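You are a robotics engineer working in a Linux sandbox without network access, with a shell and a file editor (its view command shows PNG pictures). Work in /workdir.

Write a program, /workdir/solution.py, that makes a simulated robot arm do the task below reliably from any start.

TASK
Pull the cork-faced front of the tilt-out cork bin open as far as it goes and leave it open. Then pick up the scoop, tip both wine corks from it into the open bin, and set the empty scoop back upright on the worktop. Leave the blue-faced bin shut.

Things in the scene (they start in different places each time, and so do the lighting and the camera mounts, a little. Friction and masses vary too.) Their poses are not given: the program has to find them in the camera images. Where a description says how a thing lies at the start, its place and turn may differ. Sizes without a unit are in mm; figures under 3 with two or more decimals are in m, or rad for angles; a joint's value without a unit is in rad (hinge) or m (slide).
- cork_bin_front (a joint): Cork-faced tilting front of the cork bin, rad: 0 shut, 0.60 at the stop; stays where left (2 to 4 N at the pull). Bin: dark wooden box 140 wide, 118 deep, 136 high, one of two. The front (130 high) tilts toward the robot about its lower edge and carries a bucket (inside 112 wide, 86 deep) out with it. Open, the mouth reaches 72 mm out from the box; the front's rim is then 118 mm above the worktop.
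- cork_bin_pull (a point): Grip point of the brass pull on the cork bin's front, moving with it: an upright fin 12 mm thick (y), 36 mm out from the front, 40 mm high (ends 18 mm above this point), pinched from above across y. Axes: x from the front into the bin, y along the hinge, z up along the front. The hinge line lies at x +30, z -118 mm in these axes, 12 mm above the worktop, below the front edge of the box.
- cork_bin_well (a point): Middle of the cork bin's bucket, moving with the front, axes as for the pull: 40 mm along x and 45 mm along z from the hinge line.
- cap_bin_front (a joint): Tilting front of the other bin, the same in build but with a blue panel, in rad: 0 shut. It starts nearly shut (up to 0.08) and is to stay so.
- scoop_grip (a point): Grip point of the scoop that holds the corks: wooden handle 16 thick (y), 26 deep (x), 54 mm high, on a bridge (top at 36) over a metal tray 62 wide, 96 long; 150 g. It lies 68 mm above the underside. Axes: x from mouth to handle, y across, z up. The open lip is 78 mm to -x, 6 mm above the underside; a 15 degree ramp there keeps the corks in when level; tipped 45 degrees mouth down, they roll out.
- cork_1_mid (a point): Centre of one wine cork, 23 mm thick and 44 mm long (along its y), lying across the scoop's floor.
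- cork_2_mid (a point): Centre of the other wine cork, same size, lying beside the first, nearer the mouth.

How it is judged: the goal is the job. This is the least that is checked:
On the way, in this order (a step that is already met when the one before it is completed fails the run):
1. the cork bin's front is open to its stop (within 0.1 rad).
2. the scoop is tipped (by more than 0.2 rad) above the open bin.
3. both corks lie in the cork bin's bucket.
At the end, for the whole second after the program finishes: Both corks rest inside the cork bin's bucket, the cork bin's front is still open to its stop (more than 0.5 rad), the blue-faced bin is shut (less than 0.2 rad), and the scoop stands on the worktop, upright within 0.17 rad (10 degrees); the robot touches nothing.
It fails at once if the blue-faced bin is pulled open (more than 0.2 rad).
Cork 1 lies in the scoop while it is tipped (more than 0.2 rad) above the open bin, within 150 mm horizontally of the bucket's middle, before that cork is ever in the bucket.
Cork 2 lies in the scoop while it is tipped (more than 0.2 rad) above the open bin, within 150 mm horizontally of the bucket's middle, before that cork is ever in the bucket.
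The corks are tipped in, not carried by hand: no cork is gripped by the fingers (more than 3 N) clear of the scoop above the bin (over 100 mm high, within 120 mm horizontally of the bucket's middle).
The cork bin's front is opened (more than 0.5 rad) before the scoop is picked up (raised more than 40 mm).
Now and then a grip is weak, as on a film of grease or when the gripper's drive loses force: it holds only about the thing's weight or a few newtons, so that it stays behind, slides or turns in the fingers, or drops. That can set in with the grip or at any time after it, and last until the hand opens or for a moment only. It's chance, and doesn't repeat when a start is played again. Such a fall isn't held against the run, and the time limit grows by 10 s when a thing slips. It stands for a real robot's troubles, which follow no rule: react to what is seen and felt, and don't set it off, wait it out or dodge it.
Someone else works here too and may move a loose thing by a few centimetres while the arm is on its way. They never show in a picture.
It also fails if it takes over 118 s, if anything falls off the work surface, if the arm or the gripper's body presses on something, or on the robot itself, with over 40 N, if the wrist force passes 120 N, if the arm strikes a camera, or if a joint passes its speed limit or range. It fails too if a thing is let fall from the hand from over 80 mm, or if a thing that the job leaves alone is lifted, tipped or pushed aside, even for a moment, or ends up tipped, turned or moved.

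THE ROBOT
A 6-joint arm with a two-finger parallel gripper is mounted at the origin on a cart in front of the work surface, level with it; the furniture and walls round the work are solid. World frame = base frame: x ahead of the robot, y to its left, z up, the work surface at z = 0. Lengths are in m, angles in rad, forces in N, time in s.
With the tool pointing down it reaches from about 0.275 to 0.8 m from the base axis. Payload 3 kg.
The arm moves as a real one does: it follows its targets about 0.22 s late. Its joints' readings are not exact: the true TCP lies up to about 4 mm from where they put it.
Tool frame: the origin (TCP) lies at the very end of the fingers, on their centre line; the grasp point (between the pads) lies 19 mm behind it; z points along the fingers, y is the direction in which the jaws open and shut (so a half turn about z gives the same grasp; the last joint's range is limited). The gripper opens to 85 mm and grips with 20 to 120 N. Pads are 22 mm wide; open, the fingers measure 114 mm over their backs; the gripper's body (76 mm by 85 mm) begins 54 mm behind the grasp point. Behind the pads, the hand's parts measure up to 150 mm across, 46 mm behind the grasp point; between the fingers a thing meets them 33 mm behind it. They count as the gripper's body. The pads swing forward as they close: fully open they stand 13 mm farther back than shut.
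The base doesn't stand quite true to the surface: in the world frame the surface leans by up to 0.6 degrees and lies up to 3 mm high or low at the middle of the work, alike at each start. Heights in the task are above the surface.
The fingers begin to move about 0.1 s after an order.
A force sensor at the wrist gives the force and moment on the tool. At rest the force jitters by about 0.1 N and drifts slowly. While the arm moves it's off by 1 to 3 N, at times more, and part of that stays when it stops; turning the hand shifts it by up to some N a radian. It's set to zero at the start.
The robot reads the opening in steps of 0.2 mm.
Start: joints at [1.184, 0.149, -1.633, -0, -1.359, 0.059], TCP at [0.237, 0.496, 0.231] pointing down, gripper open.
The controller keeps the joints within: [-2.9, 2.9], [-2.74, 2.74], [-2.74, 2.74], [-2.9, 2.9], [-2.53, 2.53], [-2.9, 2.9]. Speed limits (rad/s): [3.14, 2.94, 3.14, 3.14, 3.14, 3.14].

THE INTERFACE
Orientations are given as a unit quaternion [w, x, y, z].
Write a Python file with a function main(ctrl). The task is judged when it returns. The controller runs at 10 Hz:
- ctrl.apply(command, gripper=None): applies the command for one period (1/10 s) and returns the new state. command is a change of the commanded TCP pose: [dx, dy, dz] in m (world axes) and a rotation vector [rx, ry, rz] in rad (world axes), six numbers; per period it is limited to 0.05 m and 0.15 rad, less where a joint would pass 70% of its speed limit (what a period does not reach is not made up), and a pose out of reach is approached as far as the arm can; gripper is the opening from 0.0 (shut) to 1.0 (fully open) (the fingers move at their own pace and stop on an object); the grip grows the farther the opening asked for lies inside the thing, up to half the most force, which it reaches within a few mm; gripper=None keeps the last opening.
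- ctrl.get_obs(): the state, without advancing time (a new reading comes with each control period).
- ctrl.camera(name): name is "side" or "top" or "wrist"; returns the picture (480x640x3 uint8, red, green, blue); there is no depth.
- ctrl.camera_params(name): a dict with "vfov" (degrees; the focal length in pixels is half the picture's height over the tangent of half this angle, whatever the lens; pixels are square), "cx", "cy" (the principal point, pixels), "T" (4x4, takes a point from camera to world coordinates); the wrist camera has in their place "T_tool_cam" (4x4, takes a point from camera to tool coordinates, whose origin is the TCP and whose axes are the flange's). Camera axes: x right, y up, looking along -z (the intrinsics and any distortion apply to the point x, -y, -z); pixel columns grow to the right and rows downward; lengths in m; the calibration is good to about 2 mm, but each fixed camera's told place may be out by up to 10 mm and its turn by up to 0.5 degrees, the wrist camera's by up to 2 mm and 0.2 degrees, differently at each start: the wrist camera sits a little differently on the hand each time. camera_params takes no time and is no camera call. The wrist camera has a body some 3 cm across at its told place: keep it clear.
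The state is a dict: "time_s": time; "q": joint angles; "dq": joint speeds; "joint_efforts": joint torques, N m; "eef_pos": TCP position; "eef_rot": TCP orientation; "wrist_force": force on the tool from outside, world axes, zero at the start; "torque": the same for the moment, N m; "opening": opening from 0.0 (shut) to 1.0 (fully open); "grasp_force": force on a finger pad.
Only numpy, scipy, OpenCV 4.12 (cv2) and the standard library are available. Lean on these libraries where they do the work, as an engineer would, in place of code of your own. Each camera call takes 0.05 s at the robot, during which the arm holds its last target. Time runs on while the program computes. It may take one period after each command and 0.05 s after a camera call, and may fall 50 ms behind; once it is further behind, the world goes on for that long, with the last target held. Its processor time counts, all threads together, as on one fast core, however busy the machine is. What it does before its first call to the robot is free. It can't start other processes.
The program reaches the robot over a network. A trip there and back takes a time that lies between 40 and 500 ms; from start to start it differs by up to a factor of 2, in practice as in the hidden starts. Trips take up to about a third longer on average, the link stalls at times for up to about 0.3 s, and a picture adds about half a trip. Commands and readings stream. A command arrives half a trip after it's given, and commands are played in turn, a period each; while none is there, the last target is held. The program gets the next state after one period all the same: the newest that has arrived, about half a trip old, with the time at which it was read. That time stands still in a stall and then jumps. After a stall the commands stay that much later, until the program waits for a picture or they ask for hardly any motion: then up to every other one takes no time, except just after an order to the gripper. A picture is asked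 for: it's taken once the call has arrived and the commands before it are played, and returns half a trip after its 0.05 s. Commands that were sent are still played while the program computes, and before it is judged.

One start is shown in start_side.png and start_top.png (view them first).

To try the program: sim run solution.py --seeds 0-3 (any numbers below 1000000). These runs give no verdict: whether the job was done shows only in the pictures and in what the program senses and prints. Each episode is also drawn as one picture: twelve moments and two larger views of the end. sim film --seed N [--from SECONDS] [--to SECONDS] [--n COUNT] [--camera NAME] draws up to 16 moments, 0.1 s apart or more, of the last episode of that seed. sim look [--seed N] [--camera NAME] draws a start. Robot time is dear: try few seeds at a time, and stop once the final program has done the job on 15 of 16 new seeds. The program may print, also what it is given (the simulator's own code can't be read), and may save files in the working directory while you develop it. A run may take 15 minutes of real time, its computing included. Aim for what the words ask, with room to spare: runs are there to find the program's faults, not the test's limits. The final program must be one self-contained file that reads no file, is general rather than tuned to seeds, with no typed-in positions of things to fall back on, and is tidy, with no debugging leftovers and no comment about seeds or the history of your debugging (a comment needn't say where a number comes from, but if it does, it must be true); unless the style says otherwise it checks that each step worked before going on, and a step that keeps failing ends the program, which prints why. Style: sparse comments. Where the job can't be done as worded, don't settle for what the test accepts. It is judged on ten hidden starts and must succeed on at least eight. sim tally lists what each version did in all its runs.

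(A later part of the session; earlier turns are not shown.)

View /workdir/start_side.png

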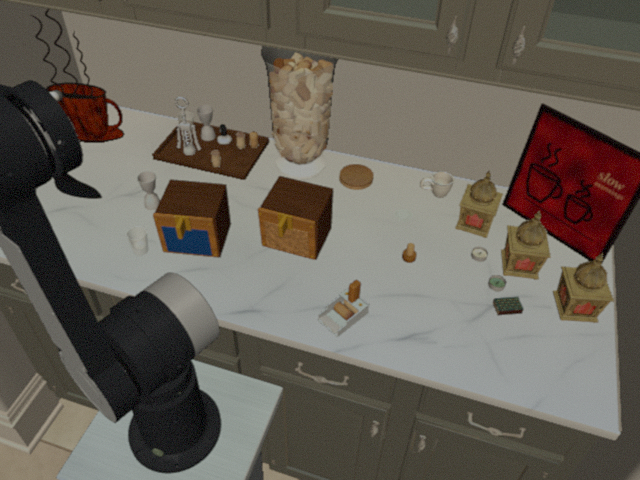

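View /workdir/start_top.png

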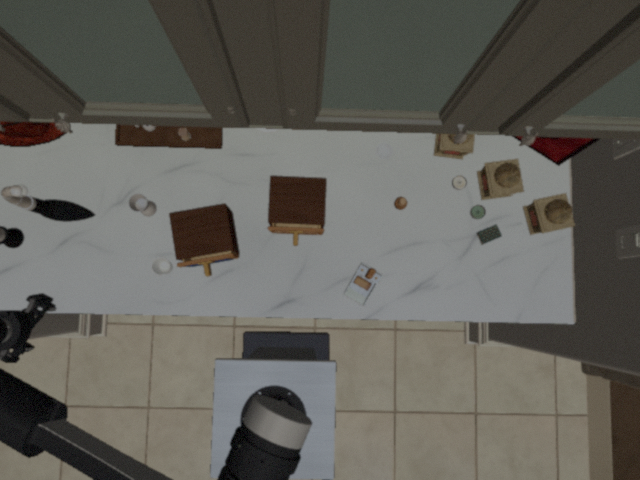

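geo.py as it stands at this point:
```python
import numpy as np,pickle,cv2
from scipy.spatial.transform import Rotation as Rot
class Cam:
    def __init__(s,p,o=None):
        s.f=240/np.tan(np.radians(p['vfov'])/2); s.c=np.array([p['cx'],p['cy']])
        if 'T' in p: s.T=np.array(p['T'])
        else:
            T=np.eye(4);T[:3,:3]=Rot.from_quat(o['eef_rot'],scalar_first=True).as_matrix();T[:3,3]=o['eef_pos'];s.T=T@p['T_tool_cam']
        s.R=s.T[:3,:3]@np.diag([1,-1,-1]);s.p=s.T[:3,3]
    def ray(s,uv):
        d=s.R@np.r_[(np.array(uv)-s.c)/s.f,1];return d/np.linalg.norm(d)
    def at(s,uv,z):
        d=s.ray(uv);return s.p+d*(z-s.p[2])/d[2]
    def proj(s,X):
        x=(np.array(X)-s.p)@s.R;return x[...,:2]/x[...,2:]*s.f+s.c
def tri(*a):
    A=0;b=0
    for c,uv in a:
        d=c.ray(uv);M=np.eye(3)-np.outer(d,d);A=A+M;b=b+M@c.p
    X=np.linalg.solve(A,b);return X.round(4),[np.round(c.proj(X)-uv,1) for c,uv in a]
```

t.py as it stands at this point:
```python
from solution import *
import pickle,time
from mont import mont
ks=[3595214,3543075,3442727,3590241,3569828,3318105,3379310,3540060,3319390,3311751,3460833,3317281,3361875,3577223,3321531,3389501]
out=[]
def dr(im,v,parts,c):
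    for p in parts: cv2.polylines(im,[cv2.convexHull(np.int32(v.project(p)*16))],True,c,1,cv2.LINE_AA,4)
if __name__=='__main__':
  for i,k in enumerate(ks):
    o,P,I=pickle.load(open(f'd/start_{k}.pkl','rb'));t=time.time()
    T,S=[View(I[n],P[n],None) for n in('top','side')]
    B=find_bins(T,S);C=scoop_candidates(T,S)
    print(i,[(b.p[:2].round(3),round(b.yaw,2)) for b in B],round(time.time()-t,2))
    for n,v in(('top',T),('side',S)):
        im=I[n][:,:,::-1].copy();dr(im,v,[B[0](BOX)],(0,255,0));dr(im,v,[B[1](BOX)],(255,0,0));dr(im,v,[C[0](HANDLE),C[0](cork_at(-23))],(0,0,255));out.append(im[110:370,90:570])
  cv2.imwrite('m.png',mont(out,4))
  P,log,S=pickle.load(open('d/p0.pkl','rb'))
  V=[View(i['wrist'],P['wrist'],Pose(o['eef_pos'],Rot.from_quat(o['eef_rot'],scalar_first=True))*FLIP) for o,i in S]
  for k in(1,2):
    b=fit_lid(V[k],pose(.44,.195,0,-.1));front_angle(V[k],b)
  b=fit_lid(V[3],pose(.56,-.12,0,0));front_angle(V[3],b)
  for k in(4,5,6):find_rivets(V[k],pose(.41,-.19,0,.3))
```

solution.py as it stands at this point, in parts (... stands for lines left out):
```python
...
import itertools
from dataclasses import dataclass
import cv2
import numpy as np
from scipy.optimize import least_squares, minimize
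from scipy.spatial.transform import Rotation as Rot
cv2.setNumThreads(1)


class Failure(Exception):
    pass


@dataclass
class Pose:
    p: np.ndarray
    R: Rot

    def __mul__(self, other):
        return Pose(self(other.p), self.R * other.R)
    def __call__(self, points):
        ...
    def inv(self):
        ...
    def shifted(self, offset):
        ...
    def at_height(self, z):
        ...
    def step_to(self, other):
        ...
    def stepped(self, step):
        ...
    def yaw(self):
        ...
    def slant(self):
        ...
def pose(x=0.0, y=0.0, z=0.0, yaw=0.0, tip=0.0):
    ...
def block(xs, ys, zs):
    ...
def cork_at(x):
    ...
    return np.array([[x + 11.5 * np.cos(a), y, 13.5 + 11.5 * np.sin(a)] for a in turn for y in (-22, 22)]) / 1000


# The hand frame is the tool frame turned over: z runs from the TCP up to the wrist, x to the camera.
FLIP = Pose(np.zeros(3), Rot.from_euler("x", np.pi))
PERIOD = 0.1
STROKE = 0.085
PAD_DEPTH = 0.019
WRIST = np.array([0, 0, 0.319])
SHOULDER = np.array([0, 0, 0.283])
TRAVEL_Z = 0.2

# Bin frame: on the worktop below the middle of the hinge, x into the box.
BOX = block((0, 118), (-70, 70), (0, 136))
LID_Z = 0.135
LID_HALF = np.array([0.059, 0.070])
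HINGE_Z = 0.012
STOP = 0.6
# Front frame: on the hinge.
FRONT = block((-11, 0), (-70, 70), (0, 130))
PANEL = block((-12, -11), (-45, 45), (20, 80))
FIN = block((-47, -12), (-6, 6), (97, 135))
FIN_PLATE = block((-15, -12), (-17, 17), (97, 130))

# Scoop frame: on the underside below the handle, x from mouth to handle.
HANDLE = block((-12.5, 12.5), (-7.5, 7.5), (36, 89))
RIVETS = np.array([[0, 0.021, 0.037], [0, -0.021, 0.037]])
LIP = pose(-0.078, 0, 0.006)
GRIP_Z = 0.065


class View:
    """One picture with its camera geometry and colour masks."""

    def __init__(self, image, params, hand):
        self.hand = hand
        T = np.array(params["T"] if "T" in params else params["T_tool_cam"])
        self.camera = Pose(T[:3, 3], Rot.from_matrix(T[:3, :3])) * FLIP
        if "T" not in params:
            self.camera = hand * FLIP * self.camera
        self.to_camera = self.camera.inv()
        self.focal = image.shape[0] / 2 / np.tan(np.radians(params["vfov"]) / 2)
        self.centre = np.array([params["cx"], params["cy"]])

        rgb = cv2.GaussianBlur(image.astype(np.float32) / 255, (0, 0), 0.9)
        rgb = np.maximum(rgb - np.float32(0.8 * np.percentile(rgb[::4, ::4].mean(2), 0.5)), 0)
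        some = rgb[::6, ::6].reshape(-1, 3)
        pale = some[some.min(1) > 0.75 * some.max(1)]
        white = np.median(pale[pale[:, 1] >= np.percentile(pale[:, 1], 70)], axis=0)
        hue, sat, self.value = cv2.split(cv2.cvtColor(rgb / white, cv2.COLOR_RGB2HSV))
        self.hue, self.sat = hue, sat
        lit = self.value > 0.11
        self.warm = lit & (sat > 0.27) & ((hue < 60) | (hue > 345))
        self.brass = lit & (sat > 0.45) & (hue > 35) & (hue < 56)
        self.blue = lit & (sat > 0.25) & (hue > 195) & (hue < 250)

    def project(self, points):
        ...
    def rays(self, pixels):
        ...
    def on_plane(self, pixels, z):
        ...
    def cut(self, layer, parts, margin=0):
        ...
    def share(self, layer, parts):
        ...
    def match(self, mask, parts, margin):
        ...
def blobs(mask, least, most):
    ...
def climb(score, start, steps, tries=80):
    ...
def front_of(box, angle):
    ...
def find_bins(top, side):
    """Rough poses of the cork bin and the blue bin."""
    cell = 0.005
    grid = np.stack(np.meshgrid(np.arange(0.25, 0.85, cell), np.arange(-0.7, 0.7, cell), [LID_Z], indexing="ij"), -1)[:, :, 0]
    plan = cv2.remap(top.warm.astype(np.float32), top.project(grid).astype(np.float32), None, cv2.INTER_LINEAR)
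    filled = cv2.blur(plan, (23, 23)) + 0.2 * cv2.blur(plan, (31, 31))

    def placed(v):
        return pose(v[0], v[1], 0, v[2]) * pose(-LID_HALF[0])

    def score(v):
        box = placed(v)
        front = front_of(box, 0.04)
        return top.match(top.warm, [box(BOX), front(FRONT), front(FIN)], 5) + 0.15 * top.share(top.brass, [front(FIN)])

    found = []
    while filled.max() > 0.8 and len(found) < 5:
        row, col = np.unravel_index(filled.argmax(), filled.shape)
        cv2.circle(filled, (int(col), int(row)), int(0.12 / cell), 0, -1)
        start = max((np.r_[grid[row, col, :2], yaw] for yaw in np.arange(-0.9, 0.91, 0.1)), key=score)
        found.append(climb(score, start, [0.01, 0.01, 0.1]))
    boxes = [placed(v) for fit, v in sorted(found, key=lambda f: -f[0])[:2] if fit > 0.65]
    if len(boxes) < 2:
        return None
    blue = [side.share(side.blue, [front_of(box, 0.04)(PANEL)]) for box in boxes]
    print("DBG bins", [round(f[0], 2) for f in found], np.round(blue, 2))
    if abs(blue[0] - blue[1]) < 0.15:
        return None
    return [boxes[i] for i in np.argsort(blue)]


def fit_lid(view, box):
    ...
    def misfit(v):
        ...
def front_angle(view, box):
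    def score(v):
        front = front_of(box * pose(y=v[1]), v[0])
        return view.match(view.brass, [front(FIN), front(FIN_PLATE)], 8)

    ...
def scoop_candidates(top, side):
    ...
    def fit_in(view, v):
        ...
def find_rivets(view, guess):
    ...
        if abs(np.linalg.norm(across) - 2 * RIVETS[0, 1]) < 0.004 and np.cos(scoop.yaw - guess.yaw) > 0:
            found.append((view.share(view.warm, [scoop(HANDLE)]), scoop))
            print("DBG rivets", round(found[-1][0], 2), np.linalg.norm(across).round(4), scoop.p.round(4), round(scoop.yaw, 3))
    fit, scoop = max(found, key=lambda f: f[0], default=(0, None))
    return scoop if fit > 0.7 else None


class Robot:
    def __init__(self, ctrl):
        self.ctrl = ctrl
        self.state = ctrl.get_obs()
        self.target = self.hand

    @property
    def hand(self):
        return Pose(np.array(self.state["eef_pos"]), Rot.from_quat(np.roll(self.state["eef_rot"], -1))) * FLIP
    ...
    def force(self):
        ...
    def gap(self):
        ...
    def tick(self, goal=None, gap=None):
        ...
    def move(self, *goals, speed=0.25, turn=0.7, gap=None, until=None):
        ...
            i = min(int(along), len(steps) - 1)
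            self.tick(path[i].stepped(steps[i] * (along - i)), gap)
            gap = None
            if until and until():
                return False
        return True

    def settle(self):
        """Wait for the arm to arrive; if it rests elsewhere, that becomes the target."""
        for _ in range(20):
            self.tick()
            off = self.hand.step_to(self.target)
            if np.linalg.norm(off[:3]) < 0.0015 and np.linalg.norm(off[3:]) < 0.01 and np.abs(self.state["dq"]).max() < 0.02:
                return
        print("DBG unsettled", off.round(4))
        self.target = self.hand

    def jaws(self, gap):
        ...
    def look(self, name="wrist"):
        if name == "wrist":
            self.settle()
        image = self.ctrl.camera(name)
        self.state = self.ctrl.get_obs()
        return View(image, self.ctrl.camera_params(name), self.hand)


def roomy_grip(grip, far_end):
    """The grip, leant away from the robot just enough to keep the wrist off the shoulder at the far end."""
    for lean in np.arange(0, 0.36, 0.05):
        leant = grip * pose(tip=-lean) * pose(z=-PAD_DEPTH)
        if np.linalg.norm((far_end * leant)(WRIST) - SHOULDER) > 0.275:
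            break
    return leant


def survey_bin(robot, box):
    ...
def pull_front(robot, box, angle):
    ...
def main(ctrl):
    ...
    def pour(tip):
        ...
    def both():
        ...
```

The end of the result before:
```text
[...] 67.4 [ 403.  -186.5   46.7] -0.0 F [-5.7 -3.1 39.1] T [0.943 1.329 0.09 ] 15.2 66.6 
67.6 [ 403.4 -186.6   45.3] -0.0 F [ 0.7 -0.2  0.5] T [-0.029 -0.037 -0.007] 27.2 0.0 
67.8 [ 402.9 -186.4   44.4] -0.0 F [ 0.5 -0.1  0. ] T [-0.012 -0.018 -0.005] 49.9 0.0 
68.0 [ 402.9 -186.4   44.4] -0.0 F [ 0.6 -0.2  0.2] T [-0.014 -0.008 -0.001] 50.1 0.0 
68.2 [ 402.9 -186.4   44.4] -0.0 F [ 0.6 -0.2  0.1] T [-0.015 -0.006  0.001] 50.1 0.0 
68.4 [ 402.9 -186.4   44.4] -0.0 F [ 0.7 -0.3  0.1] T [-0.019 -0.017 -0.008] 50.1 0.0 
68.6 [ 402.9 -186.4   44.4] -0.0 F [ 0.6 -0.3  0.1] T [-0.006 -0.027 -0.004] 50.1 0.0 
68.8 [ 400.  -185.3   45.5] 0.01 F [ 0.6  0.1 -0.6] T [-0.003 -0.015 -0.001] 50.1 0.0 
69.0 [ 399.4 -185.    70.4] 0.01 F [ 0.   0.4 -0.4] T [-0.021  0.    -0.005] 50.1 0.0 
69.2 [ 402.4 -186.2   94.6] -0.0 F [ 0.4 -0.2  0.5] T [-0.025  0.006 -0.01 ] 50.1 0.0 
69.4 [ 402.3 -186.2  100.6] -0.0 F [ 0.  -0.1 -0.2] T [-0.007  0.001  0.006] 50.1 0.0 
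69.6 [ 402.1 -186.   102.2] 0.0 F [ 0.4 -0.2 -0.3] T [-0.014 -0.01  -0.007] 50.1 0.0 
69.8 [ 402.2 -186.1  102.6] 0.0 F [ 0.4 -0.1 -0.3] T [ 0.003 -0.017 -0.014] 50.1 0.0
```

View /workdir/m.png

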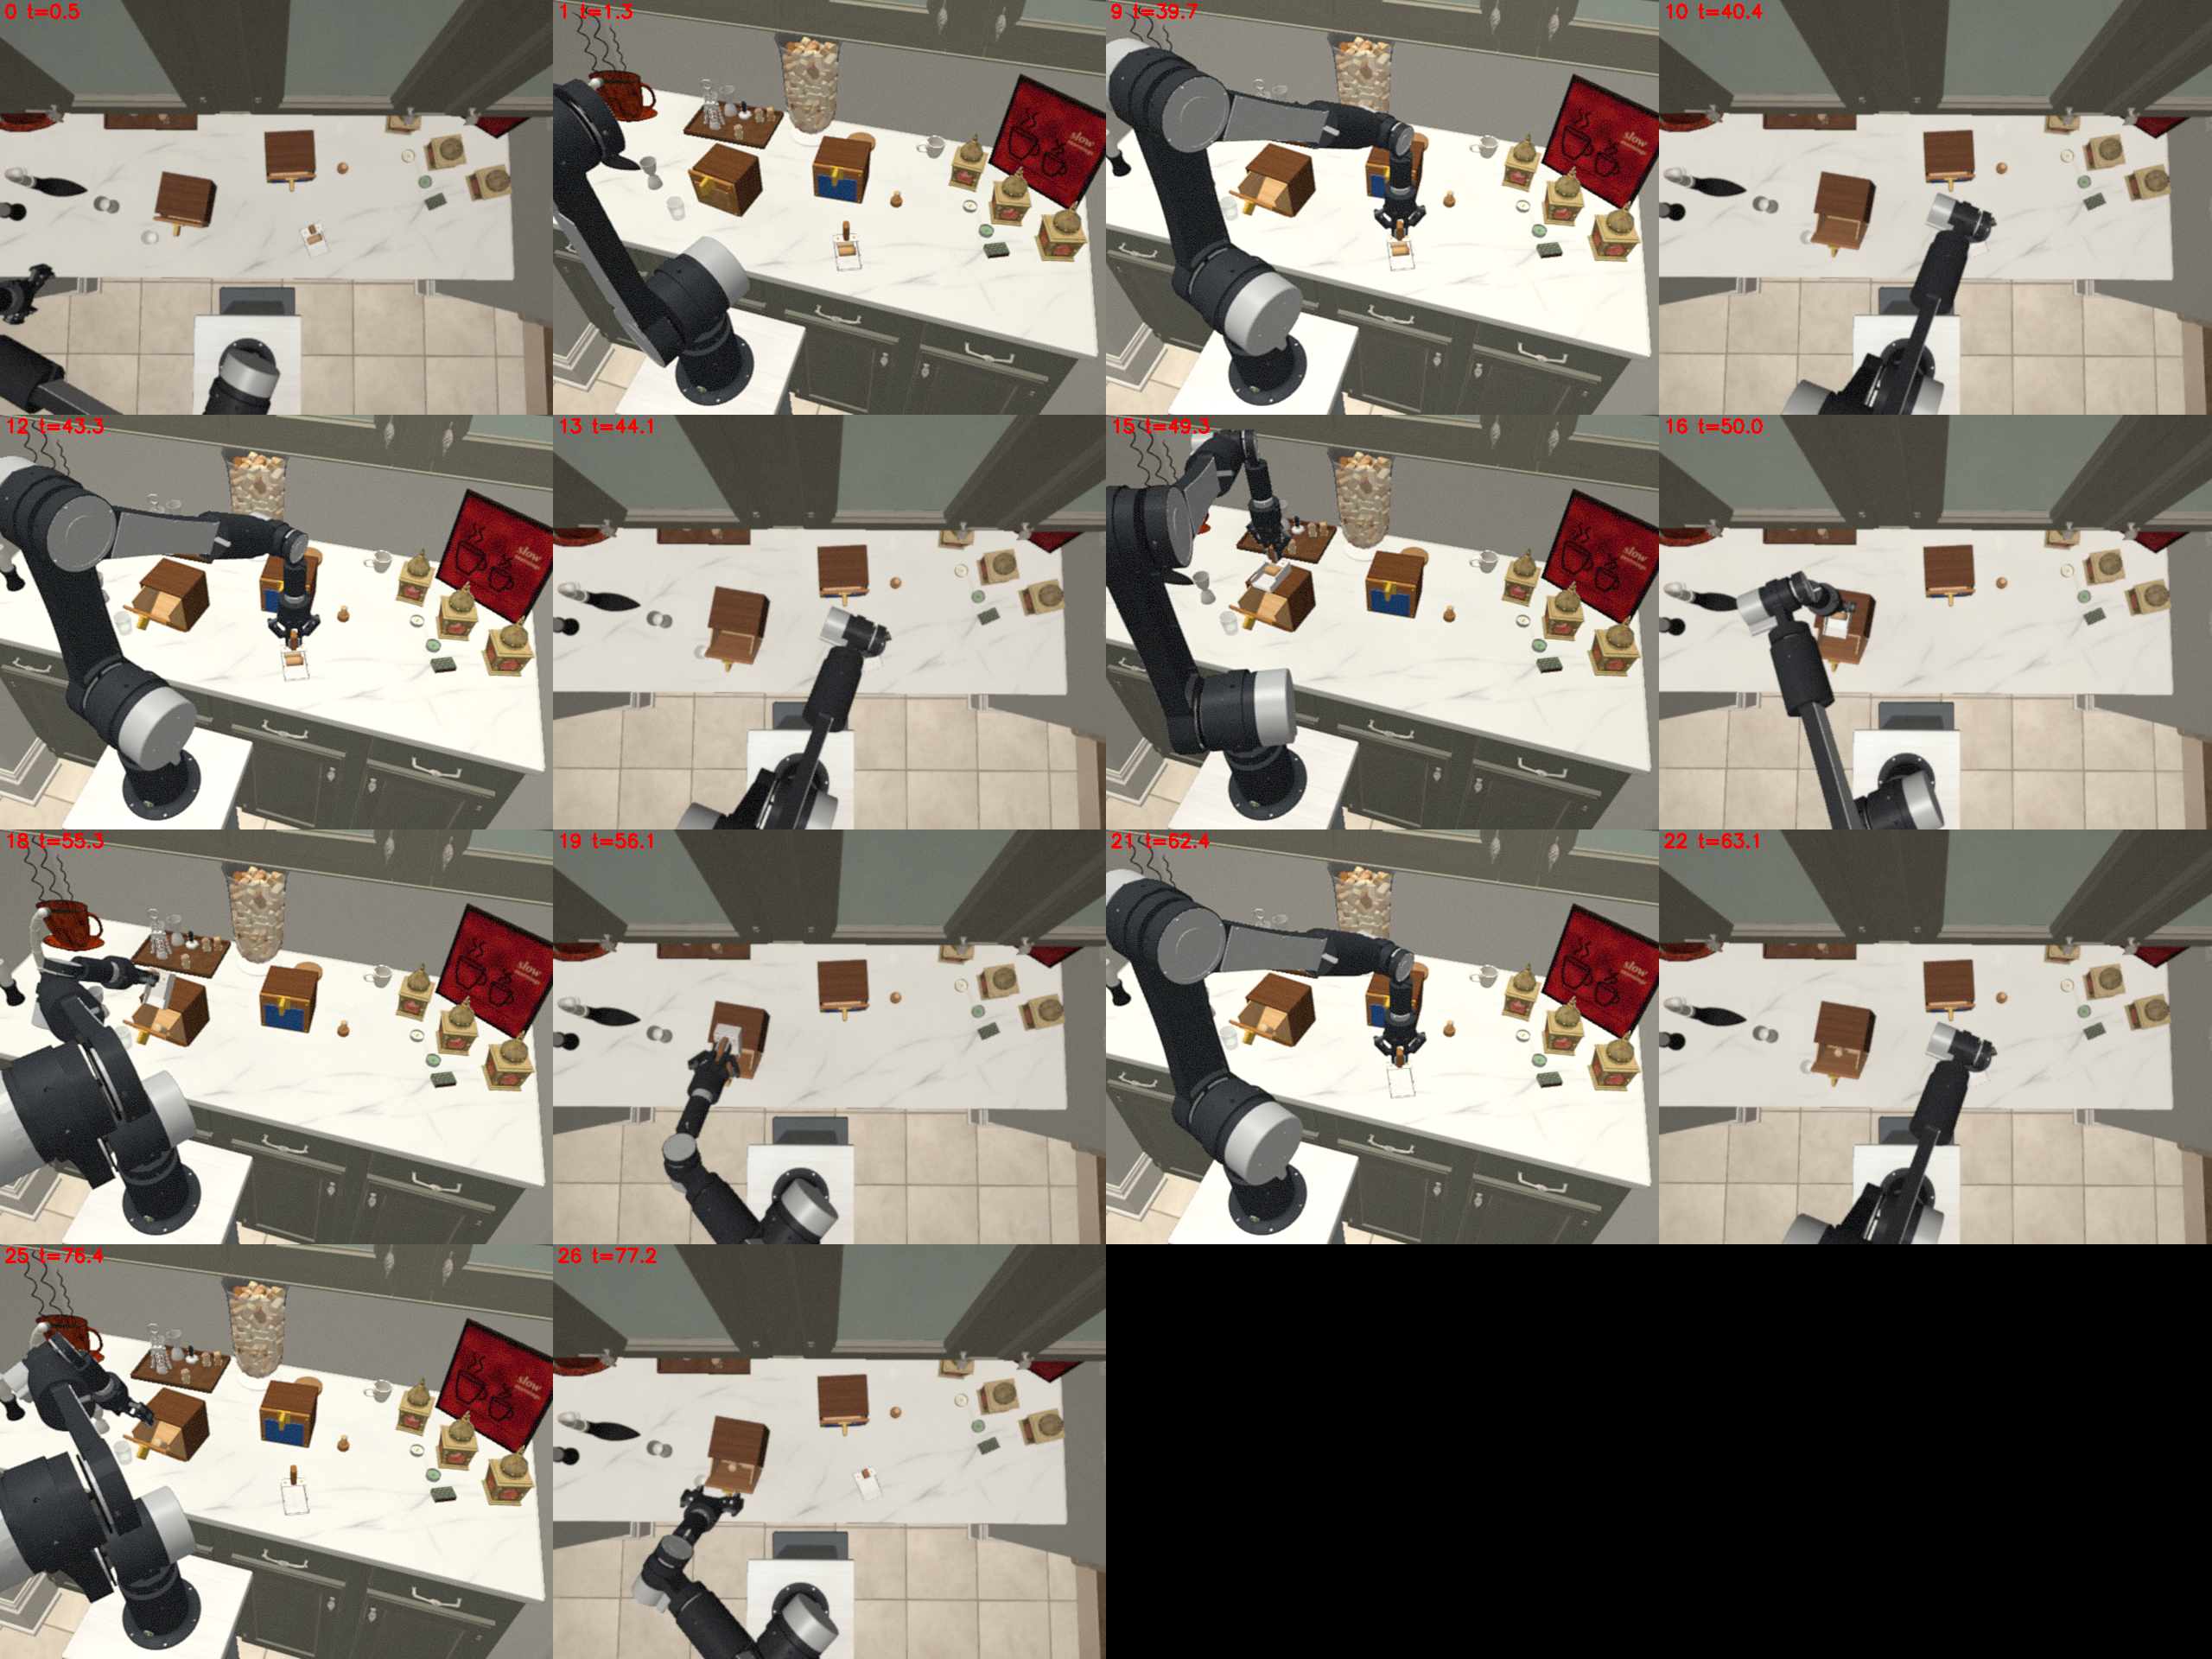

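```bash
cd /workdir; python3 - <<'E'
s=open('solution.py').read()
s=s.replace('''        self.brass =''','''        self.wood = lit & (sat > 0.38) & ((hue < 34) | (hue > 345))
        self.brass =''').replace("plan = cv2.remap(top.warm","plan = cv2.remap(top.wood").replace("np.arange(0.25, 0.85, cell), np.arange(-0.7, 0.7, cell)","np.arange(0.25, 0.75, cell), np.arange(-0.6, 0.6, cell)")
s=s.replace("cv2.blur(plan, (23, 23)) + 0.2 * cv2.blur(plan, (31, 31))","sum(weight * cv2.blur(plan, (n, n), borderType=cv2.BORDER_CONSTANT) for weight, n in ((1, 23), (0.2, 31)))")
open('solution.py','w').write(s)
E
python3 t.py | sed 's/np.float64//g;s/array//g' | grep -v cands; cat > t2.py <<'E'
from geo import *
from t import ks
D=[pickle.load(open(f'd/start_{k}.pkl','rb')) for k in ks]
def track(n,uv,I,r):
    g=lambda i:cv2.GaussianBlur(cv2.cvtColor(i,cv2.COLOR_RGB2GRAY),(0,0),1)
    u,v=uv;t=g(D[0][2][n])[v-r:v+r+1,u-r:u+r+1];a,b=max(u-r-22,0),max(v-r-35,0)
    m=cv2.matchTemplate(g(I[n])[b:v+r+35,a:u+r+22],t,cv2.TM_CCOEFF_NORMED);_,s,_,l=cv2.minMaxLoc(m);return np.array(l)+[a+r,b+r],s
for nm,a,b in(('k1',(450,21),(474,136)),('k2',(518,27),(545,138)),('edge',(400,56),(400,133))):
    X=[]
    for o,P,I in D:
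        (u,s),(w,s2)=track('side',a,I,12),track('top',b,I,9)
        if min(s,s2)<.7:continue
        S,T=Cam(P['side']),Cam(P['top'])
        k=np.linalg.solve(np.c_[S.ray(u)[::2],-T.ray(w)[::2]],(T.p-S.p)[::2]);X.append(T.p+k[1]*T.ray(w))
    print(nm,len(X),np.median(X,0).round(3),np.std(X,0).round(3))
E
python3 t2.py
```

```text
DBG bins [(0.94), (0.92)] [0.   0.68]
0 [(([0.439, 0.187]), (-0.17)), (([ 0.568, -0.123]), (0.04))] 0.09
DBG bins [(0.85), (0.89)] [0.   0.72]
1 [(([ 0.458, -0.007]), (0.14)), (([0.523, 0.218]), (-0.06))] 0.08
DBG bins [(0.93), (0.92)] [0.   0.81]
2 [(([0.505, 0.036]), (-0.13)), (([ 0.559, -0.184]), (-0.39))] 0.08
DBG bins [(0.91), (0.94)] [0.   0.94]
3 [(([ 0.495, -0.044]), (-0.0)), (([0.416, 0.174]), (0.04))] 0.09
DBG bins [(0.93), (0.92)] [0.   0.86]
4 [(([0.539, 0.055]), (-0.16)), (([ 0.526, -0.134]), (-0.13))] 0.09
DBG bins [(0.91), (0.94)] [0.   0.84]
5 [(([ 0.486, -0.058]), (-0.08)), (([0.486, 0.132]), (-0.15))] 0.09
k1 13 [ 0.596 -0.332  0.56 ] [0.008 0.006 0.009]
k2 13 [ 0.593 -0.447  0.564] [0.009 0.014 0.009]
edge 16 [ 0.629 -0.263  0.461] [0.009 0.027 0.011]
Traceback (most recent call last):
  File "/workdir/t.py", line 13, in <module>
    print(i,[(b.p[:2].round(3),round(b.yaw,2)) for b in B],round(time.time()-t,2))
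                                                        ^
TypeError: 'NoneType' object is not iterable
```

```bash
cd /workdir; python3 -c "
from t import *
for i,k in enumerate(ks):
    o,P,I=pickle.load(open(f'd/start_{k}.pkl','rb'))
    v=View(I['top'],P['top'],None);m=cv2.erode(((v.sat>.15)&(v.value<.7)).astype('u1'),np.ones((15,15)))>0;m[:155]=0;m[300:]=0;m[:,400:]=0;m[:,:120]=0
    print(i,np.percentile(v.sat[m],[5,50]).round(2),np.percentile(v.hue[m],[5,95]).round(),np.median(v.sat[20:100,260:300]).round(2),np.percentile(v.hue[20:100,260:300],[5,50]).round())
"
```

```text
0 [0.64 0.67] [20. 23.] 0.16 [32. 43.]
1 [0.66 0.7 ] [21. 25.] 0.26 [27. 34.]
2 [0.61 0.63] [19. 22.] 0.22 [25. 35.]
3 [0.6  0.62] [19. 22.] 0.15 [27. 38.]
4 [0.63 0.66] [18. 21.] 0.28 [34. 40.]
5 [0.64 0.67] [19. 23.] 0.35 [33. 39.]
6 [0.36 0.42] [18. 22.] 0.18 [35. 46.]
7 [0.66 0.69] [19. 22.] 0.26 [31. 40.]
8 [0.6  0.63] [16. 20.] 0.33 [26. 31.]
9 [0.66 0.69] [17. 21.] 0.25 [28. 36.]
10 [0.45 0.5 ] [19. 22.] 0.2 [32. 38.]
11 [0.62 0.65] [21. 24.] 0.21 [29. 39.]
12 [0.67 0.71] [20. 24.] 0.25 [31. 41.]
13 [0.48 0.52] [16. 19.] 0.22 [33. 41.]
14 [0.65 0.69] [23. 26.] 0.18 [27. 33.]
15 [0.44 0.47] [14. 18.] 0.32 [32. 41.]
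```

```bash
cd /workdir; python3 - <<'E'
s=open('solution.py').read()
s=s.replace("        self.wood = lit & (sat > 0.38) & ((hue < 34) | (hue > 345))\n","").replace("top.wood","top.warm").replace("(sat > 0.27)","(sat > 0.23)")
s=s.replace('''        self.blue =''','''        self.wood = self.warm & ~self.brass & (sat > 0.42)
        self.black = ~self.warm & (self.value < 0.3)
        self.blue =''')
s=s.replace('''TRAVEL_Z = 0.2
''','''TRAVEL_Z = 0.2
CARRY_Z = 0.17
POUR_TIP = 0.82
# Keep-out for the wrist: lower front edge (x, z) of the wall cabinets, and of their knobs off to the sides.
CABINET = (0.63, 0.46)
KNOBS = (0.585, 0.52)
KNOBS_Y = 0.24
''')
s=s.replace('''LIP = pose''','''RIVET_HEADS = [c + 0.0033 * np.array([[np.cos(a), np.sin(a), 0] for a in np.arange(12) * np.pi / 6]) for c in RIVETS]
TRAY = block((-78, 18), (-31, 31), (0, 33))
LIP = pose''')
a=s.index("    def cut(");b=s.index("def blobs")
s=s[:a]+'''    def cut(self, parts, margin=0, behind=()):
        """The silhouette of some convex parts, and the window of the picture it is drawn in."""
        corners = [self.project(part) for part in parts]
        every, size = np.vstack(corners), np.array(self.value.shape[::-1])
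        low = np.clip(every.min(0) - margin, 0, size - 1).astype(int)
        high = np.clip(every.max(0) + margin + 2, low + 1, size).astype(int)
        drawn = np.zeros((high - low)[::-1], np.uint8)
        for shade, shapes in ((255, corners), (0, map(self.project, behind))):
            for points in shapes:
                cv2.fillConvexPoly(drawn, cv2.convexHull(np.int32((points - low) * 16)), shade, cv2.LINE_AA, 4)
        return drawn.astype(np.float32) / 255, np.s_[low[1]:high[1], low[0]:high[0]]

    def share(self, layer, parts):
        drawn, window = self.cut(parts)
        return float((drawn * layer[window]).sum() / max(drawn.sum(), 1))

    def match(self, mask, parts, margin, behind=(), unseen=None):
        """Intersection over union of the parts' silhouette and the mask close to it."""
        drawn, window = self.cut(parts, margin, behind)
        near = cv2.dilate(drawn, np.ones((2 * margin + 1,) * 2, np.uint8))
        if unseen is not None:
            drawn[unseen[window]] = 0
        both = (drawn * mask[window]).sum()
        return float(both / max(drawn.sum() + (near * mask[window]).sum() - both, 1))


'''+s[b:]
s=s.replace('''        return view.match(view.brass, [front(FIN), front(FIN_PLATE)], 8)''','''        screen = [front(FRONT)] if front.inv()(view.camera.p)[0] > 0 else []
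        return view.match(view.brass, [front(FIN), front(FIN_PLATE)], 8, screen)''')
s=s.replace('''

class Robot:''','''

def held_scoop(view, grip):
    """The hand's pose in the scoop's frame as the wrist camera sees it; the handle can slide and turn between the pads."""
    fingers = cv2.dilate(view.black.astype(np.uint8), np.ones((3, 3), np.uint8)) > 0
    brass, wood = view.brass & ~fingers, view.wood & ~fingers

    def slid(v):
        return pose(v[0], v[1], v[2] + RIVETS[0, 2], tip=v[3]) * pose(z=-RIVETS[0, 2])

    def score(v):
        scoop = unmoved * slid(v)
        return (view.match(brass, [scoop(head) for head in RIVET_HEADS], 8, unseen=fingers)
                + 2 * view.match(wood, [scoop(HANDLE)], 5, unseen=fingers)) / 3

    unmoved = view.hand * grip.inv()
    steps = [0.002, 0.001, 0.002, 0.04]
    fit, v = climb(score, np.zeros(4), steps, 70)
    if fit < 0.8:
        starts = itertools.product(np.arange(-0.016, 0.017, 0.004), [v[1]], np.arange(-0.036, 0.001, 0.006), np.arange(-0.6, 0.5, 0.15))
        best = sorted(map(np.array, starts), key=score)[-3:]
        fit, v = max([(fit, v)] + [climb(score, start, steps) for start in best], key=lambda f: f[0])
    print("DBG held", round(fit, 2), v.round(4))
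    if fit < 0.6:
        return None
    return grip if np.hypot(v[0], v[2]) < 0.005 and abs(v[3]) < 0.07 else slid(v * [1, 0, 1, 1]).inv() * grip


def free_spot(top, near):
    """The bare patch of worktop closest to a given place of the scoop."""
    shade = cv2.medianBlur(np.uint8(np.clip(top.value, 0, 1.25) * 200), 61) / 200
    taken = (top.sat > 0.15) | (top.value < 0.6) | (np.abs(top.value - shade) > 0.15)
    shifts = sorted(itertools.product(np.arange(-6, 3) * 0.015, np.arange(-4, 5) * 0.015, [0]), key=np.linalg.norm)
    for shift in shifts:
        spot = near.shifted(shift)
        room = block((-100, 45), (-75, 75), (0, 10)) if any(shift) else TRAY
        if top.share(taken, [spot(room)]) < (0.01 if any(shift) else 0.03):
            print("DBG spot", shift)
            return spot
    return near


def cork_area(before, after, box):
    """How much has changed in the bucket between two pictures from the same place, in lying corks."""
    drawn, window = after.cut([front_of(box, STOP)(block((2, 55), (-53, 53), (6, 60)))])
    old, new = (np.log(view.value[window] + 0.05) for view in (before, after))
    change = new - old - np.median(new - old)
    paler = before.sat[window] - after.sat[window]
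    changed = ((np.abs(change) > 0.1) | (np.abs(paler) > 0.07)) & (drawn > 0.5)
    changed = cv2.morphologyEx(changed.astype(np.uint8), cv2.MORPH_OPEN, np.ones((3, 3), np.uint8))
    changed = cv2.morphologyEx(changed, cv2.MORPH_CLOSE, np.ones((9, 9), np.uint8))
    pixel = after.to_camera(box([0, 0, 0.035]))[2] / after.focal
    return changed.sum() * pixel ** 2 / (0.044 * 0.023)


class Robot:''')
s=s.replace('''    def settle(self):
''','''    def wait(self, seconds):
        for _ in range(round(seconds / PERIOD)):
            self.tick()

    def settle(self):
''')
s=s[:s.index("def roomy_grip")]+'''def overreach(hand):
    """How far the hand has to draw back for the wrist housing to clear the wall cabinets."""
    wrist = hand(WRIST)
    left = np.array([-wrist[1], wrist[0], 0]) / np.hypot(*wrist[:2])
    radius, excess = 0.07, 0.0
    for x, y, z in (wrist + 0.09 * left, wrist - 0.03 * left):
        for edge_x, edge_z in [CABINET, KNOBS] if abs(y) > KNOBS_Y else [CABINET]:
            below = max(edge_z - z, 0)
            if below < radius:
                excess = max(excess, x + np.sqrt(radius ** 2 - below ** 2) - edge_x)
    return excess


def cleared(hand):
    return hand.shifted([-overreach(hand), 0, 0])


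def leaning(point, lean):
    return point * pose(tip=lean) * pose(z=-PAD_DEPTH)


def roomy_grip(point, far_end):
    """A grip leant away from the robot just enough to keep the wrist off the shoulder at the move's far end."""
    for lean in np.arange(0, -0.36, -0.05):
        if np.linalg.norm((far_end * leaning(point, lean))(WRIST) - SHOULDER) > 0.275:
            break
    return leaning(point, lean)


class Job:
    def __init__(self, robot):
        self.robot = robot
        self.box = self.blue = self.scoop = self.home = self.grip = self.empty_bucket = None

    def run(self):
        guesses = self.survey()
        self.open_bin()
        self.find_scoop(guesses)
        self.home = self.scoop
        poured = False
        for _ in range(5):
            try:
                self.pick_up()
                if not poured:
                    self.pour()
                    poured = True
                self.put_down()
            except Slip as slip:
                print(f"{slip}: taking the scoop again")
                self.recover()
                continue
            poured = self.scoop_is_empty()
            if poured:
                return self.check_bin()
        raise Failure("the scoop could not be emptied and put back in five tries")

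    def survey(self):
        for _ in range(3):
            top, side = self.robot.look("top"), self.robot.look("side")
            bins, guesses = find_bins(top, side), scoop_candidates(top, side)
            if bins and guesses:
                self.box, self.blue = bins
                return guesses
        raise Failure("cannot find the two bins and the scoop")

    def travel(self, goal, gap=None):
        """Take the empty hand over everything on the worktop."""
        here = self.robot.target
        way = [cleared(end.at_height(TRAVEL_Z - 0.015)) for end in (here, goal) if end.p[2] < TRAVEL_Z - 0.02]
        self.robot.move(*way, cleared(goal), speed=0.35, turn=0.9, gap=gap)

    def measure_bin(self):
        for back, tip in ((0.05, 0.3), (0.01, 0.25), (0.075, 0.45)):
            self.travel(self.box * pose(-back, 0, 0.22, tip=tip), 0.035)
            view = self.robot.look()
            box = fit_lid(view, self.box)
            angle = box and front_angle(view, box)
            if angle is not None:
                self.box = box
                return angle
        raise Failure("cannot make out the cork bin from close by")

    def look_into_bin(self):
        self.travel(self.box * pose(-0.08, 0, TRAVEL_Z, tip=0.35), 0.07)
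        return self.robot.look()

    def open_bin(self):
        angle = self.measure_bin()
        for pinch in (9, 13, 17, 20):
            self.pull_front(angle, pinch)
            self.empty_bucket = self.look_into_bin()
            angle = front_angle(self.empty_bucket, self.box)
            if angle is None:
                angle = self.measure_bin()
            if angle > STOP - 0.04:
                return
        raise Failure(f"the cork bin's front stays at {angle:.2f} rad")

    def pull_front(self, angle, pinch):
        """Swing the front to its stop with a light pinch, so that the pads give before the wrist is overloaded."""
        robot, box = self.robot, self.box
        grip = roomy_grip(pose(-0.034, 0, 0.121), front_of(box, STOP))
        start = front_of(box, angle) * grip
        robot.move(cleared(start * pose(z=0.045)), gap=0.035)
        robot.settle()
        free = robot.force

        def load():
            return np.linalg.norm(robot.force - free)

        if robot.move(start, speed=0.06, until=lambda: load() > 15):
            robot.settle()
            gap = FIN_THICKNESS - pinch / PINCH_RATE
            robot.jaws(gap)
            for _ in range(4):
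                lack = pinch - robot.state["grasp_force"]
                print("DBG pinch", round(gap, 5), round(robot.gap, 4), round(robot.state["grasp_force"], 1), (robot.force - free).round(1))
                if abs(lack) < 5:
                    break
                gap = np.clip(gap - lack / PINCH_RATE, FIN_THICKNESS - 0.0009, FIN_THICKNESS + 0.0003)
                robot.tick(gap=gap)
                robot.wait(0.8)
            arc = [front_of(box, a) * grip for a in np.linspace(angle, STOP + 0.025, 12)]
            robot.move(*arc, turn=0.22, until=lambda: load() > 70)
            robot.wait(0.4)
            robot.jaws(0.035)
        robot.move(robot.target * pose(z=0.05), speed=0.15)

    def find_scoop(self, guesses):
        for aside in (0, 0.04, -0.04):
            for guess in guesses[:2]:
                self.travel(guess * pose(-0.05, aside, TRAVEL_Z - 0.01, tip=0.3), STROKE)
                self.scoop = find_rivets(self.robot.look(), guess)
                if self.scoop:
                    return
        raise Failure("cannot find the scoop standing upright")

    def pouring(self, tip):
        """The scoop's pose with its lip just over the back of the bin's mouth."""
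        return self.box * pose(-0.016, 0, 0.16 - 0.018 * tip, tip=tip) * LIP.inv()

    def lost(self):
        return self.robot.gap < 0.011

    def carry(self, *hands, **pace):
        if not self.robot.move(*hands, until=self.lost, **pace):
            raise Slip("the scoop fell from the fingers")

    def climb_from(self, spot):
        """Hand poses from just above a spot up to carrying height, out from under the cabinets."""
        low = spot.shifted([0, 0, 0.02]) * self.grip
        out = low.shifted([-overreach(low.shifted([0, 0, 0.05])), 0, 0.012])
        return [low, out, cleared(spot.at_height(CARRY_Z) * pose(tip=-0.08) * self.grip)]

    def check_grip(self):
        """Look at the scoop in the hand; True if it has not moved there."""
        view = self.robot.look()
        seen = None if self.lost() else held_scoop(view, self.grip)
        if self.lost():
            raise Slip("the scoop slid out of the fingers")
        unmoved = seen is self.grip
        self.grip = seen or self.grip
        return unmoved

    def pick_up(self):
        robot = self.robot
        for _ in range(4):
            expected = self.scoop
            robot.move(expected * HOVER, gap=0.055)
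            self.scoop = find_rivets(robot.look(), expected)
            if self.scoop is None:
                self.find_scoop([expected])
            elif np.linalg.norm(self.scoop.p - expected.p) < 0.008:
                break
        else:
            raise Failure("the scoop does not stay in one place")
        point = pose(z=GRIP_Z)
        self.grip = roomy_grip(point, self.pouring(POUR_TIP))
        if overreach(self.pouring(0.12) * self.grip) > 0:
            self.grip = leaning(point, 0.08)
        free = robot.force
        if not robot.move(self.scoop * self.grip, speed=0.07, until=lambda: np.linalg.norm(robot.force - free) > 12):
            raise Slip("the fingers met something on the way down")
        robot.settle()
        robot.jaws(0)
        if abs(robot.gap - HANDLE_THICKNESS) > 0.003:
            raise Slip("the fingers missed the handle")
        self.carry(self.climb_from(self.scoop)[0], speed=0.08)
        if not self.check_grip() or robot.state["grasp_force"] < 15:
            self.touch_down(self.scoop, 0.004)
            raise Slip("the grip is weak")

    def pour(self):
        arc = [cleared(self.pouring(tip) * self.grip) for tip in np.linspace(0, POUR_TIP, 15)]
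        above = cleared(self.pouring(-0.08).at_height(CARRY_Z) * self.grip)
        self.carry(*self.climb_from(self.scoop)[1:], above, arc[0])
        self.carry(*arc[:8], turn=0.35, speed=0.1)
        self.carry(*arc[8:], turn=0.6)
        self.robot.settle()
        self.home = free_spot(self.robot.look("top"), self.home)
        self.carry(*arc[:3:-1], above)
        self.scoop = None

    def put_down(self):
        way = self.climb_from(self.home)[::-1]
        if self.scoop and self.scoop.p[2] < 0.02:
            self.home = self.scoop
        else:
            self.carry(way[0], cleared(way[1].shifted([0, 0, 0.03])))
            self.check_grip()
            self.carry(*self.climb_from(self.home)[1::-1], speed=0.15)
        self.touch_down(self.home, 0.0005)
        self.scoop = self.home
        self.let_go()

    def touch_down(self, spot, height):
        """Lower the scoop to a height above a spot, then in small steps until the surface takes its weight."""
        robot = self.robot
        robot.settle()
        hanging = robot.force[2]

        def down():
            return robot.force[2] - hanging > 3 or self.lost()

        robot.move(spot.shifted([0, 0, height]) * self.grip, speed=0.03, until=down)
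        for _ in range(8):
            robot.wait(0.7)
            print("DBG touch", round(robot.hand.p[2], 4), round(robot.force[2] - hanging, 1))
            if down() or robot.force[2] - hanging > 1.2:
                return
            robot.tick(robot.target.shifted([0, 0, -0.0015]))

    def let_go(self):
        self.robot.jaws(0.055)
        self.robot.move(self.scoop * HOVER, speed=0.12)

    def recover(self):
        below = (self.robot.hand * self.grip.inv())
        if below.p[2] < 0.06:
            self.scoop = pose(*below.p[:2], 0, below.yaw)
            self.let_go()
        else:
            self.find_scoop([pose(*below.p[:2], 0, below.yaw)])

    def scoop_is_empty(self):
        view = self.robot.look()
        self.scoop = find_rivets(view, self.home)
        if self.scoop is None:
            raise Failure("the scoop is not standing upright where it was put")
        share = view.share(view.warm, [self.scoop(block((-72, -27), (-22, 22), (8, 9)))])
        print("DBG empty", round(share, 2))
        return share < 0.12

    def check_bin(self):
        view = self.look_into_bin()
        angle, corks = front_angle(view, self.box), cork_area(self.empty_bucket, view, self.box)
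        print("DBG final", angle, round(corks, 2))


def main(ctrl):
    try:
        Job(Robot(ctrl)).run()
        print("done")
    except Failure as failure:
        print(f"stopped: {failure}")
'''
s=s.replace('''@dataclass''','''class Slip(Exception):
    pass


@dataclass''').replace('''GRIP_Z = 0.065
''','''GRIP_Z = 0.065
HANDLE_THICKNESS = 0.016
HOVER = pose(-0.008, 0, 0.102, tip=0.3)
''').replace('''FIN_PLATE =''','''FIN_THICKNESS = 0.012
FIN_PLATE =''').replace('''PAD_DEPTH = 0.019
''','''PAD_DEPTH = 0.019
PINCH_RATE = 30000  # N of grip per m that the opening asked for lies inside the thing
''')
open('solution.py','w').write(s)
E
python3 t.py | sed 's/np.float64//g;s/array//g'; cat > v.py <<'E'
from solution import *
import pickle,time
def load(f):
    P,log,S,cmd=pickle.load(open(f'd/{f}.pkl','rb'))
    return [View(i,P[n],Pose(o['eef_pos'],Rot.from_quat(o['eef_rot'],scalar_first=True))*FLIP) for n,o,i in S],S
E
python3 -c "
from v import *
V,S=load('first')
for k in(8,11,14,17,20):t=time.time();held_scoop(V[k],pose(z=.046));print(time.time()-t)
t=time.time();held_scoop(V[11],pose(0.004,z=.03,tip=.2));print(time.time()-t)
b=fit_lid(V[2],pose(.44,.19,0,-.16));front_angle(V[3],b);front_angle(V[4],b);front_angle(V[5],b);print(cork_area(V[5],V[24],b));t=time.time();free_spot(V[19],pose(.403,-.186,0,.39));print(time.time()-t)"
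```

```text
DBG bins [(0.95), (0.94)] [0.   0.68]
DBG cands [((1.25), ([ 0.407, -0.186]), (0.5)), ((0.91), ([ 0.583, -0.272]), (2.44))]
0 [(([0.44 , 0.186]), (-0.17)), (([ 0.568, -0.123]), (0.04))] 0.08
DBG bins [(0.86), (0.9)] [0.   0.72]
DBG cands [((1.31), ([ 0.465, -0.226]), (-0.19)), ((0.9), ([ 0.544, -0.297]), (2.31))]
1 [(([ 0.455, -0.008]), (0.17)), (([0.523, 0.218]), (-0.05))] 0.09
DBG bins [(0.95), (0.93)] [0.   0.81]
DBG cands [((1.33), ([ 0.46 , -0.353]), (-0.14)), ((0.91), ([ 0.584, -0.375]), (2.21))]
2 [(([0.504, 0.037]), (-0.14)), (([ 0.558, -0.185]), (-0.4))] 0.07
DBG bins [(0.92), (0.95)] [0.   0.94]
DBG cands [((1.26), ([ 0.476, -0.38 ]), (0.36)), ((0.91), ([ 0.601, -0.362]), (2.28))]
3 [(([ 0.497, -0.045]), (0.03)), (([0.416, 0.173]), (0.04))] 0.07
DBG bins [(0.95), (0.93)] [0.   0.86]
DBG cands [((1.26), ([ 0.532, -0.31 ]), (0.5)), ((0.88), ([ 0.598, -0.31 ]), (2.36))]
4 [(([0.538, 0.055]), (-0.14)), (([ 0.526, -0.134]), (-0.14))] 0.07
DBG bins [(0.92), (0.96)] [0.   0.84]
DBG cands [((1.4), ([ 0.398, -0.422]), (0.32)), ((0.9), ([ 0.6  , -0.308]), (2.46))]
5 [(([ 0.487, -0.06 ]), (-0.1)), (([0.486, 0.133]), (-0.14))] 0.07
DBG bins [(0.85), (0.87)] [0.87 0.  ]
DBG cands [((1.22), ([ 0.579, -0.406]), (0.6)), ((0.86), ([ 0.567, -0.312]), (2.38))]
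6 [(([0.447, 0.218]), (-0.07)), (([ 0.451, -0.011]), (0.21))] 0.07
DBG bins [(0.89), (0.96)] [0.   0.87]
DBG cands [((1.25), ([ 0.354, -0.385]), (-0.48)), ((0.85), ([ 0.587, -0.278]), (2.34))]
7 [(([ 0.486, -0.055]), (-0.09)), (([0.559, 0.165]), (0.23))] 0.07
DBG bins [(0.91), (0.92)] [0.88 0.  ]
DBG cands [((1.26), ([ 0.415, -0.29 ]), (0.47)), ((0.86), ([ 0.585, -0.286]), (2.41))]
8 [(([0.415, 0.254]), (0.1)), (([ 0.549, -0.049]), (-0.01))] 0.07
DBG bins [(0.97), (0.92)] [0.   0.69]
DBG cands [((1.33), ([ 0.531, -0.439]), (0.38)), ((0.87), ([ 0.555, -0.314]), (2.36))]
9 [(([ 0.482, -0.018]), (0.1)), (([0.462, 0.205]), (0.46))] 0.07
DBG bins [(0.92), (0.91)] [0.   0.79]
DBG cands [((1.17), ([ 0.401, -0.265]), (0.4)), ((0.89), ([ 0.583, -0.32 ]), (2.31))]
10 [(([0.538, 0.09 ]), (-0.14)), (([ 0.486, -0.16 ]), (-0.01))] 0.07
DBG bins [(0.89), (0.94)] [0.63 0.  ]
DBG cands [((1.31), ([ 0.412, -0.406]), (-0.52)), ((0.86), ([ 0.58 , -0.263]), (2.39))]
11 [(([0.428, 0.216]), (-0.17)), (([ 0.394, -0.141]), (-0.36))] 0.07
DBG bins [(0.95), (0.9)] [0.   0.81]
DBG cands [((1.27), ([ 0.49 , -0.376]), (-0.32)), ((0.9), ([ 0.601, -0.309]), (2.47))]
12 [(([ 0.497, -0.16 ]), (-0.12)), (([0.528, 0.061]), (-0.47))] 0.07
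DBG bins [(0.87), (0.94)] [0.   0.73]
DBG cands [((1.31), ([ 0.536, -0.391]), (0.04)), ((0.86), ([ 0.566, -0.25 ]), (2.35))]
13 [(([ 0.528, -0.031]), (-0.07)), (([0.574, 0.241]), (0.19))] 0.09
DBG bins [(0.94), (0.95)] [0.   0.89]
DBG cands [((1.3), ([ 0.439, -0.427]), (-0.54)), ((0.93), ([ 0.598, -0.356]), (2.37))]
14 [(([ 0.45 , -0.097]), (0.1)), (([0.466, 0.1  ]), (-0.01))] 0.07
DBG bins [(0.92), (0.93)] [0.86 0.  ]
DBG cands [((1.32), ([ 0.383, -0.388]), (-0.88)), ((0.87), ([ 0.573, -0.33 ]), (2.34))]
15 [(([0.526, 0.07 ]), (-0.16)), (([ 0.424, -0.121]), (0.03))] 0.12
DBG lid [ 0.4892  0.1767  0.1356 -0.1599] 0.887459807073955
DBG front 0.86 [ 0.059  -0.0006]
DBG lid [ 0.4894  0.1767  0.1338 -0.1586] 0.8413461538461539
DBG front 0.64 [0.0594 0.0015]
DBG lid [ 0.6187 -0.1171  0.1307  0.0559] 0.8884297520661157
DBG front 0.88 [ 0.0413 -0.0009]
DBG rivets 0.9 0.042 [ 0.4021 -0.1848  0.    ] 0.392
DBG rivets 0.95 0.0421 [ 0.4026 -0.1863  0.    ] 0.393
DBG rivets 0.91 0.0418 [ 0.4027 -0.1855  0.    ] 0.389
DBG held 0.94 [ 0.0002 -0.0008  0.0004 -0.0399]
0.01752781867980957
DBG held 0.94 [ 0.0002 -0.0009  0.0001 -0.0365]
0.016198396682739258
DBG held 0.94 [ 0.0002 -0.0009  0.0003 -0.0384]
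0.016669750213623047
DBG held 0.95 [ 0.0003 -0.001   0.0006 -0.0431]
0.016863584518432617
DBG held 0.95 [ 0.0003 -0.001   0.0005 -0.0411]
0.01630568504333496
DBG held 0.93 [ 0.0057 -0.0009 -0.0167  0.1807]
0.017032861709594727
DBG lid [ 0.4891  0.1765  0.1358 -0.1592] 0.8918032786885246
DBG front 0.83 [ 0.0627 -0.0002]
DBG front 0.84 [0.5718 0.0006]
DBG front 0.73 [0.5742 0.    ]
2.0084234389210907
DBG spot (np.float64(0.0), np.float64(0.0), 0)
0.006642341613769531
```

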